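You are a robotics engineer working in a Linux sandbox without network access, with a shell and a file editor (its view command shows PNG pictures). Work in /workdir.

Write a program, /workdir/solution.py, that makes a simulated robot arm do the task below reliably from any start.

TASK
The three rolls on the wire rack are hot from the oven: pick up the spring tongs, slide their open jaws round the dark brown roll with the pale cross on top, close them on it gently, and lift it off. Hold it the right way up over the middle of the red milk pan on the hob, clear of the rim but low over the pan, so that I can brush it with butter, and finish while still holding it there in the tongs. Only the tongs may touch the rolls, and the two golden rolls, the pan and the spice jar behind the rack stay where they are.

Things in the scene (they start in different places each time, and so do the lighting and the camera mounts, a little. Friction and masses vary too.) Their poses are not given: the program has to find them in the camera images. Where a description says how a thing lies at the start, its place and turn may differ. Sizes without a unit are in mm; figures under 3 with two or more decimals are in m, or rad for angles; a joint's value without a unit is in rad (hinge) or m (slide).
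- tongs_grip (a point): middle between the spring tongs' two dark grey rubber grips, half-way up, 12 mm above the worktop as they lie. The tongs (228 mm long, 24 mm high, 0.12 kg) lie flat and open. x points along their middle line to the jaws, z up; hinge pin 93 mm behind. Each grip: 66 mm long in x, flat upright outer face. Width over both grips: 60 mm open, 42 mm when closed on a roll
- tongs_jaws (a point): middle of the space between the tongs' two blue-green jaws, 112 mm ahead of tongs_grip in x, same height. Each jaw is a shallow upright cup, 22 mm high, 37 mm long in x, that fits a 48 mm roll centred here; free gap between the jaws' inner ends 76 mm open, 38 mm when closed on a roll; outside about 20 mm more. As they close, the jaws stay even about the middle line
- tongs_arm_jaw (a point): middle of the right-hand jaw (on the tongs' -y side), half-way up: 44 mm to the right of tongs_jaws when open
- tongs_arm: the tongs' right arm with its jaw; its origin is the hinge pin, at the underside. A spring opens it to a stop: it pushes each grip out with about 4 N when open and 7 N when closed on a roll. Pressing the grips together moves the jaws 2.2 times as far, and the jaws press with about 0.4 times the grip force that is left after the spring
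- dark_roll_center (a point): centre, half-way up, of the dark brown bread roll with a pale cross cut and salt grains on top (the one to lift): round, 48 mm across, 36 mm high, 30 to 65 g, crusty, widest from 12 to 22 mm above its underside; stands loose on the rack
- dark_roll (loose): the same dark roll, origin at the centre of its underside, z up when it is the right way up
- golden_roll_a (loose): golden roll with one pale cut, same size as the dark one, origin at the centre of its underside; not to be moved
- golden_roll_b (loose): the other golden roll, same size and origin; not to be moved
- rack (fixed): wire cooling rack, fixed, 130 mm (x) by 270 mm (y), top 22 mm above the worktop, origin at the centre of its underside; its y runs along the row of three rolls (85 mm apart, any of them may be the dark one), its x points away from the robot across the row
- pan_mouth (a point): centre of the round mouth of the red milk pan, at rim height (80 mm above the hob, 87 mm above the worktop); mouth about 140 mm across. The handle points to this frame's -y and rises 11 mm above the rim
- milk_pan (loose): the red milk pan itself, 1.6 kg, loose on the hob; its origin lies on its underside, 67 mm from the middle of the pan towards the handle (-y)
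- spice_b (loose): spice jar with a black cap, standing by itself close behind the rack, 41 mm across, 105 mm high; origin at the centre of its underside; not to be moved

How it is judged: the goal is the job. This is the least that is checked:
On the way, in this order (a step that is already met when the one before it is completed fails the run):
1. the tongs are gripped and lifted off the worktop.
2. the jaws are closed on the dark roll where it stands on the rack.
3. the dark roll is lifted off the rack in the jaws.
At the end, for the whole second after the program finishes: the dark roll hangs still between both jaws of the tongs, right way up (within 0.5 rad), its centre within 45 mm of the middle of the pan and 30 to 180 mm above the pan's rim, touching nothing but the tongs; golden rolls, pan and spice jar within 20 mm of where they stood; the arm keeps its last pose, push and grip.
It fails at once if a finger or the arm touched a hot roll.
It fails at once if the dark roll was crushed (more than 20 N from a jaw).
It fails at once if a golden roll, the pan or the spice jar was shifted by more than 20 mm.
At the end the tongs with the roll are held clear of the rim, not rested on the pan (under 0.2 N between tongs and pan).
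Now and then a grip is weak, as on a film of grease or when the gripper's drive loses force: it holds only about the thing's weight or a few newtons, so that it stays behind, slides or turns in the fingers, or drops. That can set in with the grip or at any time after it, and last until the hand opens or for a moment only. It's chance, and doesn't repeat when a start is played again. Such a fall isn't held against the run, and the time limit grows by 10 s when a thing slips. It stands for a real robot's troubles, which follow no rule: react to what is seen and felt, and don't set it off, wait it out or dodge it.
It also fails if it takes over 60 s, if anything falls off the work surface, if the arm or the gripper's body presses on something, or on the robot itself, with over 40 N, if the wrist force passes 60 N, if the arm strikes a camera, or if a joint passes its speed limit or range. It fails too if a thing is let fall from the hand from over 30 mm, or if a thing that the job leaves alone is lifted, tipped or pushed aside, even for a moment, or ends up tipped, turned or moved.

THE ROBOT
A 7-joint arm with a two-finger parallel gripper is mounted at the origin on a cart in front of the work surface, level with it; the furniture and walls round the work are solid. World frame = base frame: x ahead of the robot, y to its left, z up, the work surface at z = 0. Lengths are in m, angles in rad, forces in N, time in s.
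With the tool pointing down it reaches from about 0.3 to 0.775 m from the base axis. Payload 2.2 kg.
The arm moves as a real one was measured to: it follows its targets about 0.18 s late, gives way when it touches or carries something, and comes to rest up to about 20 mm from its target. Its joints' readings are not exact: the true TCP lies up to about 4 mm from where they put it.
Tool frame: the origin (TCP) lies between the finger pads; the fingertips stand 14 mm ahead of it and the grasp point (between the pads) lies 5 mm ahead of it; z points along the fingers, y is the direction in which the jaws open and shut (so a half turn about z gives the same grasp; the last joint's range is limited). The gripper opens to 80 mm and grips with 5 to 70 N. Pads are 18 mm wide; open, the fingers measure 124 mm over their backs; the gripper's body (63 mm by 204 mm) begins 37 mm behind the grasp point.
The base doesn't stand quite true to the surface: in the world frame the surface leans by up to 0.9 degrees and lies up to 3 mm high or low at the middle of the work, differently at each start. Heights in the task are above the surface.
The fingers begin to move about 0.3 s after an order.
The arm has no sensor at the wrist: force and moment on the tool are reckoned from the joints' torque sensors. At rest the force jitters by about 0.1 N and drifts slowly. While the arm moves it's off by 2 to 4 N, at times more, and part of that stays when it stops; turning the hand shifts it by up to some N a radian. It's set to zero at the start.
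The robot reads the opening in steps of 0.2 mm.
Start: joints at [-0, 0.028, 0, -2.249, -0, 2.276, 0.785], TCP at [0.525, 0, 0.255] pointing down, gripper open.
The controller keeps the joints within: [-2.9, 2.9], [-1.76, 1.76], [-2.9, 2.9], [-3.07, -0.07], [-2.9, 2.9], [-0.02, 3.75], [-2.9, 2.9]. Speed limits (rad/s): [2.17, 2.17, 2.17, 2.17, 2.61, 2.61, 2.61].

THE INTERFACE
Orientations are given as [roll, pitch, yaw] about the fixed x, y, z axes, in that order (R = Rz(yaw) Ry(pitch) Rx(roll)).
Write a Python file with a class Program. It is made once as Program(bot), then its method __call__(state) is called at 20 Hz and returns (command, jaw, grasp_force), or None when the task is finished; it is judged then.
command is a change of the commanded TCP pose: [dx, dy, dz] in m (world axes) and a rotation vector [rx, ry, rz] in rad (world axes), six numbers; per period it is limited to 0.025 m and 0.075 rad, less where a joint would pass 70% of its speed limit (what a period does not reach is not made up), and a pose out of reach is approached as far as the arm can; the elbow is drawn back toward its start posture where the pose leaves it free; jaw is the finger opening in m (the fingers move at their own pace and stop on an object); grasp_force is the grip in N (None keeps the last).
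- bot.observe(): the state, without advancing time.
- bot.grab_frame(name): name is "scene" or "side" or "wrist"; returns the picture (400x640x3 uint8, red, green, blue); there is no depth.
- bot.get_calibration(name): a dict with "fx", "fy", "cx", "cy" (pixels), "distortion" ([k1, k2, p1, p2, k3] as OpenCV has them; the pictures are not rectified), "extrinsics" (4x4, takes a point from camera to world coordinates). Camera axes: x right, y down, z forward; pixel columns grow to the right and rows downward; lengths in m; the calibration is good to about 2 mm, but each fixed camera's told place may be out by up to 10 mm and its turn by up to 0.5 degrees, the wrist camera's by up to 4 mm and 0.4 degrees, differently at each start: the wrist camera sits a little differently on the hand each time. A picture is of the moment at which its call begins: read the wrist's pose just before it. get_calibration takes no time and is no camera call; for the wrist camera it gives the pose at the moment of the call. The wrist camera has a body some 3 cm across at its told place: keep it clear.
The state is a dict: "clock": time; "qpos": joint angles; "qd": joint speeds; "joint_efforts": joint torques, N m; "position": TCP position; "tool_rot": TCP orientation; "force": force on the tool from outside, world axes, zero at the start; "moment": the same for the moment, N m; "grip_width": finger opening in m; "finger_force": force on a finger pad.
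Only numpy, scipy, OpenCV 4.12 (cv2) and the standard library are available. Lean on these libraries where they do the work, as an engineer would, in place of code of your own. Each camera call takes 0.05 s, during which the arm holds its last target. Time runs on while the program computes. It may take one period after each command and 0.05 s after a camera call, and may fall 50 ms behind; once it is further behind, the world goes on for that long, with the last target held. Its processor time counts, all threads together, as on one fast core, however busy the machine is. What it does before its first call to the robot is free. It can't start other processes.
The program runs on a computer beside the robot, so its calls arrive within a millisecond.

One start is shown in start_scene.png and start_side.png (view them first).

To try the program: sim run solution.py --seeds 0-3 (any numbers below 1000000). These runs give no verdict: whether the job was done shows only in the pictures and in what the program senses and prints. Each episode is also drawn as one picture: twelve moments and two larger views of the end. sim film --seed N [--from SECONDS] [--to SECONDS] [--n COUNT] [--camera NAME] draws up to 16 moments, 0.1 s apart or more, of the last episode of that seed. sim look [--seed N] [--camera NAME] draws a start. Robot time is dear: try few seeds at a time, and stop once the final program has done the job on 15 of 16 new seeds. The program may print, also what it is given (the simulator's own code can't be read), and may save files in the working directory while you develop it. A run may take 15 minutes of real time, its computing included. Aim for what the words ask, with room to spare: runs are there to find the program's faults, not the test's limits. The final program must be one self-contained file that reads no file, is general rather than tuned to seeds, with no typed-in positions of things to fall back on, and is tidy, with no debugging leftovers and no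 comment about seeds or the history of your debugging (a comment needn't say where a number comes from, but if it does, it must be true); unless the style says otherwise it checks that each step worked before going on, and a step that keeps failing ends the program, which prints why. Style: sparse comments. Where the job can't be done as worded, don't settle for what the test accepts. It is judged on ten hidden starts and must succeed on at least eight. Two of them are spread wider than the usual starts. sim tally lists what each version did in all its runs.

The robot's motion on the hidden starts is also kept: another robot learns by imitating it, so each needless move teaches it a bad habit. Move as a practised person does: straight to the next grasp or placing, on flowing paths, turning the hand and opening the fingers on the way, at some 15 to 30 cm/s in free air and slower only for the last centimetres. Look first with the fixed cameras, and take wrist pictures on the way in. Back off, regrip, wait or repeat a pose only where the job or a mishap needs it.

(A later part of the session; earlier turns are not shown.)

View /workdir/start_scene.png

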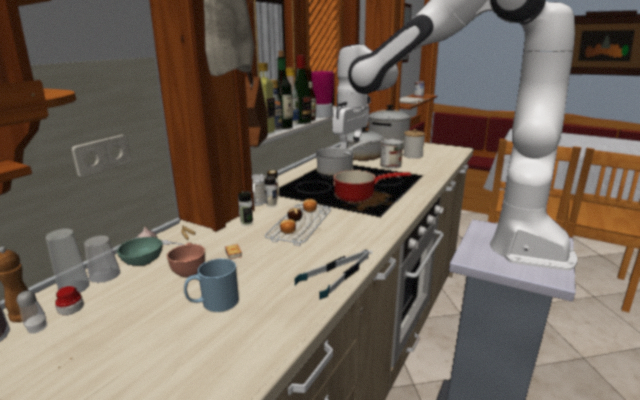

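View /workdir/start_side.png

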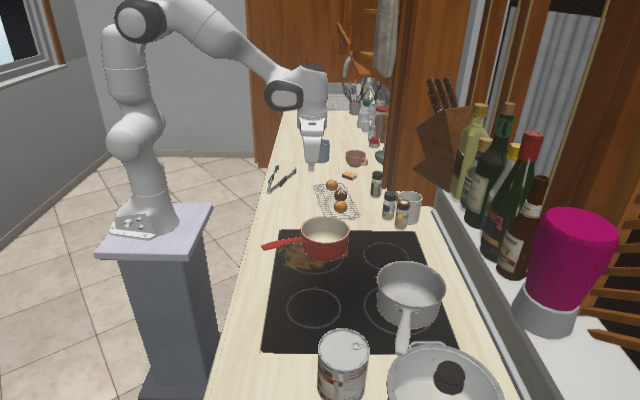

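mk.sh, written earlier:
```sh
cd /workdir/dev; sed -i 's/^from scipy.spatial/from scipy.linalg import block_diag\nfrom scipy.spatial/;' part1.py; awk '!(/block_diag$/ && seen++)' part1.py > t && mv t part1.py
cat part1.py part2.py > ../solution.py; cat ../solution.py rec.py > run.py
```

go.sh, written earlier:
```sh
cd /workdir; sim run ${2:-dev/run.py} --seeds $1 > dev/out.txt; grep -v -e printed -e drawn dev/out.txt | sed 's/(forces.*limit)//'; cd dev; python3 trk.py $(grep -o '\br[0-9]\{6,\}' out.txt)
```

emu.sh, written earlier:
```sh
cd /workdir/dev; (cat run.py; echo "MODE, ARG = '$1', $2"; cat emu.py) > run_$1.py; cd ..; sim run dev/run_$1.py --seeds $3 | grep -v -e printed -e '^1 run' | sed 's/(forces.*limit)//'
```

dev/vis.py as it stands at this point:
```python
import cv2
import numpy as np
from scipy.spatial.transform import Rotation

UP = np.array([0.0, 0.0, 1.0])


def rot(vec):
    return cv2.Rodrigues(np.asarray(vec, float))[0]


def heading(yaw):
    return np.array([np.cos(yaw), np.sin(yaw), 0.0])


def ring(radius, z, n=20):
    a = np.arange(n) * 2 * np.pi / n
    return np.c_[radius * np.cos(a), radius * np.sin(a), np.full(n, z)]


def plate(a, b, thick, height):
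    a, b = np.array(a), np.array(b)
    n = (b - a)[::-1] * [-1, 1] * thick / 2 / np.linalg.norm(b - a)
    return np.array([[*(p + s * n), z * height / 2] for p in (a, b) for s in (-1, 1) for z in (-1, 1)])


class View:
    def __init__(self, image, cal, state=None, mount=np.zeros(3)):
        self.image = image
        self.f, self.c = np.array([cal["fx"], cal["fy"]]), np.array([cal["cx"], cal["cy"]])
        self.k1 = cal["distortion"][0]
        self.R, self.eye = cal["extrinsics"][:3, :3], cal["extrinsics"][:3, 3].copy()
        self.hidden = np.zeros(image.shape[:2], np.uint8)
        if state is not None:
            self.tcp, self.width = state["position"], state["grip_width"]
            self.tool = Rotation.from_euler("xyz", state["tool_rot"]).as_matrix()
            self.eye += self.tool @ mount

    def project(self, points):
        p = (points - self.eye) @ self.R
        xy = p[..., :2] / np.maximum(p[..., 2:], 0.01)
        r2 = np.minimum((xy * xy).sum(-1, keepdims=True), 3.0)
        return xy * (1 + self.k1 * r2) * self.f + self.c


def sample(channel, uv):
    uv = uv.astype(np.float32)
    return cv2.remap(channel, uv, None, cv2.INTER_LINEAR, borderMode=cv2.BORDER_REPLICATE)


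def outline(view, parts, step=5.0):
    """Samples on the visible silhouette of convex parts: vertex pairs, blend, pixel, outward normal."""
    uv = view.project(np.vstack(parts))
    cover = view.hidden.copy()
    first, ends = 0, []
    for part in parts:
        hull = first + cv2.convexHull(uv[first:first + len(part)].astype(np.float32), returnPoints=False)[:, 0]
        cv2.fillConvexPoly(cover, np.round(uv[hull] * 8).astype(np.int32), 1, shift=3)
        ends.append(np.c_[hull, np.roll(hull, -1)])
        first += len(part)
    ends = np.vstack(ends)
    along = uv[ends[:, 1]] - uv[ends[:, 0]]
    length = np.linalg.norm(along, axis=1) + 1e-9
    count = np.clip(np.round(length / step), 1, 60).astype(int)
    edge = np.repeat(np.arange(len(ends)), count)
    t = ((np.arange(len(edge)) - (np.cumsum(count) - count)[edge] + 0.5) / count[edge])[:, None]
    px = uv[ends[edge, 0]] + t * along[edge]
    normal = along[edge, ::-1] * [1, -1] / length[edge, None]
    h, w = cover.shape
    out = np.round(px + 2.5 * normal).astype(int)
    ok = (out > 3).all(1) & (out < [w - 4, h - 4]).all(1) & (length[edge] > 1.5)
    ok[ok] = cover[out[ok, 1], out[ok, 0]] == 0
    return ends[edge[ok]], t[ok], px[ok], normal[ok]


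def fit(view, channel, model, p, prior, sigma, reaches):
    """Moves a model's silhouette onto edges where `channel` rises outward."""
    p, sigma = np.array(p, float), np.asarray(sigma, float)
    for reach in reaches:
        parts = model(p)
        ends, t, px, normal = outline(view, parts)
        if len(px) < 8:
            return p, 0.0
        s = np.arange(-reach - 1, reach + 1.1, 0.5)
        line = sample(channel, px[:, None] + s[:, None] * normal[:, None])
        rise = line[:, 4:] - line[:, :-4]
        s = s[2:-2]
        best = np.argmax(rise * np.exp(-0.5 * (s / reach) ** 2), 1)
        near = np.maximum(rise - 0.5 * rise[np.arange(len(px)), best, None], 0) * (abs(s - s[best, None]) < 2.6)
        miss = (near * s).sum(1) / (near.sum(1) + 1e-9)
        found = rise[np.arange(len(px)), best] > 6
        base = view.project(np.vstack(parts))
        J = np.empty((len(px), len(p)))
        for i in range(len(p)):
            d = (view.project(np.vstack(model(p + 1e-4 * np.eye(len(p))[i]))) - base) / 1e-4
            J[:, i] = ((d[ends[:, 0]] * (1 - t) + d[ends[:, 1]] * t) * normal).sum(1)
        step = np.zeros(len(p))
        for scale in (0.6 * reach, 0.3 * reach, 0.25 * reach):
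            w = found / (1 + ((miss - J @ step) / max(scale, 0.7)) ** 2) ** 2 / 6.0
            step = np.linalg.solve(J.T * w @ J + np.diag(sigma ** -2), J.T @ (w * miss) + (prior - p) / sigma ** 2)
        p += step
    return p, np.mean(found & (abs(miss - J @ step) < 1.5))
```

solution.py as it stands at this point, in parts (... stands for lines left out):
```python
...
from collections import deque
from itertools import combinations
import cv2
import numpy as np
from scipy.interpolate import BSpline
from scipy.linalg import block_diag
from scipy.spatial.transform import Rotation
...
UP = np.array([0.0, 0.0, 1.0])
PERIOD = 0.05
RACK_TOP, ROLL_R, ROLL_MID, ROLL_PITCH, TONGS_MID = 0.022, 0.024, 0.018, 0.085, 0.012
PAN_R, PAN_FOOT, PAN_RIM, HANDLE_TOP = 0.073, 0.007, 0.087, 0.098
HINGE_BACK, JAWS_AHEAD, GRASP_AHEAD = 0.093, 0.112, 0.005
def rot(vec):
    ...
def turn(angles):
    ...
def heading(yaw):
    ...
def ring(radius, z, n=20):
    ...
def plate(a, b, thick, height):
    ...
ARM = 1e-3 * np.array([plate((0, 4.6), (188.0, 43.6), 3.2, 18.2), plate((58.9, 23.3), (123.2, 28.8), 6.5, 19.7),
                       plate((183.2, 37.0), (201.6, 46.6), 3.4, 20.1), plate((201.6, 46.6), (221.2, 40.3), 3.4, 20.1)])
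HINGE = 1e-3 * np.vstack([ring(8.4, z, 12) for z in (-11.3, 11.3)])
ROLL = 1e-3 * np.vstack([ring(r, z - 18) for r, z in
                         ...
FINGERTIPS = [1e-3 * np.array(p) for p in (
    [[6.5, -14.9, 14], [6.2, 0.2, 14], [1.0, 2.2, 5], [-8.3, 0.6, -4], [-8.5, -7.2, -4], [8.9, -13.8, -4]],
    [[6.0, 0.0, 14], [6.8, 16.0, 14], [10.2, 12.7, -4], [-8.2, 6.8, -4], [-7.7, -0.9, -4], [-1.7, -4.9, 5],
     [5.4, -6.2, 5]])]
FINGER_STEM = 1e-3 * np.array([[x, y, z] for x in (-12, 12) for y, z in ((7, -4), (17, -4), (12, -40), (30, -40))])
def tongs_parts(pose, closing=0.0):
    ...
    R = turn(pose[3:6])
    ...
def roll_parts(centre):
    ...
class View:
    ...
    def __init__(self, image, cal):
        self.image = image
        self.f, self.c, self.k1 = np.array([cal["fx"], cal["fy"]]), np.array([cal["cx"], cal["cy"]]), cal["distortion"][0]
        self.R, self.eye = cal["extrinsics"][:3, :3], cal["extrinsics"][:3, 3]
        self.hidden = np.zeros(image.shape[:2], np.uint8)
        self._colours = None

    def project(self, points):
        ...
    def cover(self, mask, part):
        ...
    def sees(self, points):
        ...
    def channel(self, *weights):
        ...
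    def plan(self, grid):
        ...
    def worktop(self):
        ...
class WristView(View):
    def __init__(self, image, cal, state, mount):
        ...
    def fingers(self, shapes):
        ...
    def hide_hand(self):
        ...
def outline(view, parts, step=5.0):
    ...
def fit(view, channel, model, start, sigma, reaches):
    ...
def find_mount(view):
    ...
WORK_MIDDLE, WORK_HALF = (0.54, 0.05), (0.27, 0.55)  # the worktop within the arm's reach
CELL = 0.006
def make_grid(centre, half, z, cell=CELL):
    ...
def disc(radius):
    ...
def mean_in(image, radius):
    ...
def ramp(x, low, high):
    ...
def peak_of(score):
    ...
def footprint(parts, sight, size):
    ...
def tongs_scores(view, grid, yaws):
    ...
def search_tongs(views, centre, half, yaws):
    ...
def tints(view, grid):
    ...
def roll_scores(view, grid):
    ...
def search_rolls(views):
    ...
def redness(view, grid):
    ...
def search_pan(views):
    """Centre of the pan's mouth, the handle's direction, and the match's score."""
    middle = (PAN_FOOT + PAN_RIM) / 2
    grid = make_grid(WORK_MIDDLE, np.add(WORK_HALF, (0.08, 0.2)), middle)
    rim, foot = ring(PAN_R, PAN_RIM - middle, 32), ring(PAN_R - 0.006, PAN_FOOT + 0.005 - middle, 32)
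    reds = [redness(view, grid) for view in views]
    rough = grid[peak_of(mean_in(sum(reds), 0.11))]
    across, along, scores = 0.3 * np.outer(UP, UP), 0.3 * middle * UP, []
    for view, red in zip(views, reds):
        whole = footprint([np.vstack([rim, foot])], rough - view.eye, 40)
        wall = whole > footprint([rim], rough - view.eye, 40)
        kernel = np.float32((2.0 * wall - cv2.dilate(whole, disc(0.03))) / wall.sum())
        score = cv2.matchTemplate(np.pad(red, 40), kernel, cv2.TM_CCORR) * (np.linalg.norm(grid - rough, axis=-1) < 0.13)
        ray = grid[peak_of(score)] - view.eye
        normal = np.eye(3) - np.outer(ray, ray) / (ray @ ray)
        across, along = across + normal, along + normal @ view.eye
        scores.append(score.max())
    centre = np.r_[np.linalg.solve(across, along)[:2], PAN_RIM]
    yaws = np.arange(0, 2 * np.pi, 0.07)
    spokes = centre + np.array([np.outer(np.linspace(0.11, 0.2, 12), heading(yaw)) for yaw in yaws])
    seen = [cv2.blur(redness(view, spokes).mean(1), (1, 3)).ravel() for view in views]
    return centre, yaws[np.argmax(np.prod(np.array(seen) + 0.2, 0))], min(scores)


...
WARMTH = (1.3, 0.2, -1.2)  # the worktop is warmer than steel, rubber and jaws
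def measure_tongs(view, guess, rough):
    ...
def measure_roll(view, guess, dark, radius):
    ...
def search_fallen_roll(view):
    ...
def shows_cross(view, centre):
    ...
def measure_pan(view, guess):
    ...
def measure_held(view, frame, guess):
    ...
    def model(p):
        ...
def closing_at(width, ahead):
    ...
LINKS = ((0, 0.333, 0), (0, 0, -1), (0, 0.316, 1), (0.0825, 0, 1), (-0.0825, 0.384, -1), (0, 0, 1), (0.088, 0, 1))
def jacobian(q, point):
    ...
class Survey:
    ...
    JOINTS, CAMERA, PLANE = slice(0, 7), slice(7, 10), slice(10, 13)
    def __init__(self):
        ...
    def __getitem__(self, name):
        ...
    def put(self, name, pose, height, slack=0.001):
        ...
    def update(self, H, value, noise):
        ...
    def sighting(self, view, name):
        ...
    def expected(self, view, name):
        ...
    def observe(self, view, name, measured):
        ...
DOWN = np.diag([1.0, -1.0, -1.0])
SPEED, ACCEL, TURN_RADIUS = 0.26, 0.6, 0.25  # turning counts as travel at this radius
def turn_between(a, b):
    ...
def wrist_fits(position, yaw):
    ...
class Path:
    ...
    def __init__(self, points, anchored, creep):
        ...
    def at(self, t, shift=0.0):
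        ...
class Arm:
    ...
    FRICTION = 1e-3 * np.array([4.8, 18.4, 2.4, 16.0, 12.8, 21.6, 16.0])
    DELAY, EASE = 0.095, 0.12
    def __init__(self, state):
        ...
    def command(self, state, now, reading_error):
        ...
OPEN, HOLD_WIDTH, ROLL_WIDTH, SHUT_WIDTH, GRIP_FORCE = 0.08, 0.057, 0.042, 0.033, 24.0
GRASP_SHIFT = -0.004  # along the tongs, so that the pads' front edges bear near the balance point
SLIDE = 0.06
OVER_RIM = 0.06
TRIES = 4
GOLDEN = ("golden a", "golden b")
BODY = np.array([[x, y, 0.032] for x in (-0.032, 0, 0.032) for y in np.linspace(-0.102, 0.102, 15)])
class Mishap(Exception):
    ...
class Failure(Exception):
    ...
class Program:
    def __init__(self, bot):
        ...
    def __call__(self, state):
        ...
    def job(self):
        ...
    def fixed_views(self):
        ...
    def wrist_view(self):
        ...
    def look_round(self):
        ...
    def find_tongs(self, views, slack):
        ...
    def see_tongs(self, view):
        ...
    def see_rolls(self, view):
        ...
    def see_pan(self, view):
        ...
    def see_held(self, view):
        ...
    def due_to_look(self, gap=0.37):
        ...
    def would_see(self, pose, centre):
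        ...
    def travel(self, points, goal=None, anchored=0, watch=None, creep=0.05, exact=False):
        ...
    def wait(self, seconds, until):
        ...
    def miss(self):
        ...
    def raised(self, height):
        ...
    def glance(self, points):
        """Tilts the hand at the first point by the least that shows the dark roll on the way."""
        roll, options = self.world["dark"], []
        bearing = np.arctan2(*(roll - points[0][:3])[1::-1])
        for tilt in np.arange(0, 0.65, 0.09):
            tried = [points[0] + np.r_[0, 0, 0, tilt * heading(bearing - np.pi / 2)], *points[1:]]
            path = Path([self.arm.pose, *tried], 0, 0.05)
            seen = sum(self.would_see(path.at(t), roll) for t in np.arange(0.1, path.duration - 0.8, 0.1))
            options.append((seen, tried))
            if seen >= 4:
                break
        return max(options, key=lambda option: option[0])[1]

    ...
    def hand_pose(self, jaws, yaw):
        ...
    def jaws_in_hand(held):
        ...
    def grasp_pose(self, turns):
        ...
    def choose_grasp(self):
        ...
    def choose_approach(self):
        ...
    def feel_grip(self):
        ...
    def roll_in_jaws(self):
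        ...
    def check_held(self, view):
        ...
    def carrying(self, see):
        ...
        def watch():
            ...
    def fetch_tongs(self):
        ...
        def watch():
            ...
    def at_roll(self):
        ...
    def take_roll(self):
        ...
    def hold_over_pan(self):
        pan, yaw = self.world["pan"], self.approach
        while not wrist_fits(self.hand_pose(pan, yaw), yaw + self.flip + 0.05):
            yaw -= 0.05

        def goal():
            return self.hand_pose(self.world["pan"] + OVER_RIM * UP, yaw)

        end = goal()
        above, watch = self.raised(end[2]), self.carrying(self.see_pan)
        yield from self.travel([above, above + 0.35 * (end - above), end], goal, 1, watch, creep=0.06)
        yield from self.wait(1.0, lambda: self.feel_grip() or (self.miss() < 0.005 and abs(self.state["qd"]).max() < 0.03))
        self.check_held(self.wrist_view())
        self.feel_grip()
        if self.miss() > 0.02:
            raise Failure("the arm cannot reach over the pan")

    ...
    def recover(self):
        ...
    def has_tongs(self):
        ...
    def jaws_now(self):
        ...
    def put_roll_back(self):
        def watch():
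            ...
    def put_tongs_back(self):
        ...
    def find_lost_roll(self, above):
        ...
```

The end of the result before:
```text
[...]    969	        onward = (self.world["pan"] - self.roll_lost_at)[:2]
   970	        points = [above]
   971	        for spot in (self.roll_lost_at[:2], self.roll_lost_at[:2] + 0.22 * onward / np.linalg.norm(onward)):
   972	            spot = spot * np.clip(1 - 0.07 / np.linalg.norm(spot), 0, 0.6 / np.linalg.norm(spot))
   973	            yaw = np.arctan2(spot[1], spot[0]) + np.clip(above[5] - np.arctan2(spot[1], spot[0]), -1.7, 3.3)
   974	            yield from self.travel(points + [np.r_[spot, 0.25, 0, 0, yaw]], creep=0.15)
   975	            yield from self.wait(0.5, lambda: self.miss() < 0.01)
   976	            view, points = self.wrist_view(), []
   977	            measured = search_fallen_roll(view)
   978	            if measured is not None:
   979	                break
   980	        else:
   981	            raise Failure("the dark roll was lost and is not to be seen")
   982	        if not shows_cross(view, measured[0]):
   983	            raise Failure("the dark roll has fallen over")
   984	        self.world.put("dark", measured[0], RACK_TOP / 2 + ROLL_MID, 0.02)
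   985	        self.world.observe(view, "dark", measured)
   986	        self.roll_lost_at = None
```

```bash
cd /workdir/dev && python3 - <<'E'
def sub(f,a,b):
    s=open(f).read(); assert s.count(a)==1,(f,a); open(f,'w').write(s.replace(a,b))
sub('part1.py','''        self.f, self.c, self.k1 = np.array([cal["fx"], cal["fy"]]), np.array([cal["cx"], cal["cy"]]), cal["distortion"][0]
''','''        self.f, self.c = np.array([cal["fx"], cal["fy"]]), np.array([cal["cx"], cal["cy"]])
        self.k1 = cal["distortion"][0]
''')
sub('part1.py','''        score = cv2.matchTemplate(np.pad(red, 40), kernel, cv2.TM_CCORR) * (np.linalg.norm(grid - rough, axis=-1) < 0.13)
''','''        near = np.linalg.norm(grid - rough, axis=-1) < 0.13
        score = cv2.matchTemplate(np.pad(red, 40), kernel, cv2.TM_CCORR) * near
''')
sub('part2.py','''        yield from self.wait(1.0, lambda: self.feel_grip() or (self.miss() < 0.005 and abs(self.state["qd"]).max() < 0.03))
''','''        yield from self.wait(1.0, settled)
''')
sub('part2.py','''            return self.hand_pose(self.world["pan"] + OVER_RIM * UP, yaw)

''','''            return self.hand_pose(self.world["pan"] + OVER_RIM * UP, yaw)

        def settled():
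            self.feel_grip()
            return self.miss() < 0.005 and abs(self.state["qd"]).max() < 0.03

''')
sub('part2.py','''        bearing = np.arctan2(*(roll - points[0][:3])[1::-1])
''','''        bearing = np.arctan2(roll[1] - points[0][1], roll[0] - points[0][0])
''')
E
sh mk.sh; awk 'length>120' ../solution.py; python3 -m pyflakes ../solution.py 2>&1 | head; cat emu.sh go.sh; sh emu.sh drive 0.1 1 2>&1 | tail -20
```

```text
cd /workdir/dev; (cat run.py; echo "MODE, ARG = '$1', $2"; cat emu.py) > run_$1.py; cd ..; sim run dev/run_$1.py --seeds $3 | grep -v -e printed -e '^1 run' | sed 's/(forces.*limit)//'
cd /workdir; sim run ${2:-dev/run.py} --seeds $1 > dev/out.txt; grep -v -e printed -e drawn dev/out.txt | sed 's/(forces.*limit)//'; cd dev; python3 trk.py $(grep -o '\br[0-9]\{6,\}' out.txt)
seed 1: ran (25.85 s, 0.1 s of it while the program computed)
  peaks : {'wrist_N': 2.83, 'joint_speed': 0.35}
    At 7.8 s the roll slipped out of the jaws: starting again from the tongs.
    Holding the dark roll over the pan.
    r28563144 flip 0 {'tongs': 6, 'dark': 4, 'golden a': 6, 'golden b': 3, 'pan': 4} err [ -0.2  -3.1   1.8  -2.1  21.2  -6.6 -41.7   1.7   5.8   0.1  -0.1  -8.9  -0.5]
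seed 1 drawn, picture: /workdir/pics/film_81_1.png
```

```bash
cd /workdir && md5sum solution.py && sim run solution.py --seeds 2000-2007
```

```text
2abb52949491dd89486c08fe1e4a9ab3  solution.py
seed 2000: ran (13.96 s, 0.16 s of it while the program computed)
  peaks (forces smoothed over 0.04 s; joint_speed as a share of its limit): {'wrist_N': 3.03, 'joint_speed': 0.35}
  printed:
    Holding the dark roll over the pan.
seed 2001: ran (13.82 s, 0.12 s of it while the program computed)
  peaks (forces smoothed over 0.04 s; joint_speed as a share of its limit): {'wrist_N': 2.76, 'joint_speed': 0.32}
  printed:
    Holding the dark roll over the pan.
seed 2002: ran (12.54 s, 0.24 s of it while the program computed)
  peaks (forces smoothed over 0.04 s; joint_speed as a share of its limit): {'wrist_N': 2.95, 'joint_speed': 0.47}
  printed:
    Holding the dark roll over the pan.
seed 2003: ran (13.47 s, 0.07 s of it while the program computed)
  peaks (forces smoothed over 0.04 s; joint_speed as a share of its limit): {'wrist_N': 2.68, 'joint_speed': 0.63}
  printed:
    Holding the dark roll over the pan.
seed 2004: ran (14.35 s, 0.1 s of it while the program computed)
  peaks (forces smoothed over 0.04 s; joint_speed as a share of its limit): {'wrist_N': 2.97, 'joint_speed': 0.58}
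  printed:
    Holding the dark roll over the pan.
seed 2005: ran (15.53 s, 0.08 s of it while the program computed)
  peaks (forces smoothed over 0.04 s; joint_speed as a share of its limit): {'wrist_N': 3.39, 'joint_speed': 0.31}
  printed:
    Holding the dark roll over the pan.
seed 2006: ran (13.32 s, 0.12 s of it while the program computed)
  peaks (forces smoothed over 0.04 s; joint_speed as a share of its limit): {'wrist_N': 3.02, 'joint_speed': 0.38}
  printed:
    Holding the dark roll over the pan.
seed 2007: ran (13.08 s, 0.18 s of it while the program computed)
  peaks (forces smoothed over 0.04 s; joint_speed as a share of its limit): {'wrist_N': 2.99, 'joint_speed': 0.53}
  printed:
    Holding the dark roll over the pan.
seed 2000 drawn, picture: /workdir/pics/film_89_2000.png
seed 2001 drawn, picture: /workdir/pics/film_89_2001.png
seed 2002 drawn, picture: /workdir/pics/film_89_2002.png
seed 2003 drawn, picture: /workdir/pics/film_89_2003.png
seed 2004 drawn, picture: /workdir/pics/film_89_2004.png
seed 2005 drawn, picture: /workdir/pics/film_89_2005.png
seed 2006 drawn, picture: /workdir/pics/film_89_2006.png
seed 2007 drawn, picture: /workdir/pics/film_89_2007.png
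8 run
```

View /workdir/pics/film_89_2000.png

View /workdir/pics/film_89_2005.png

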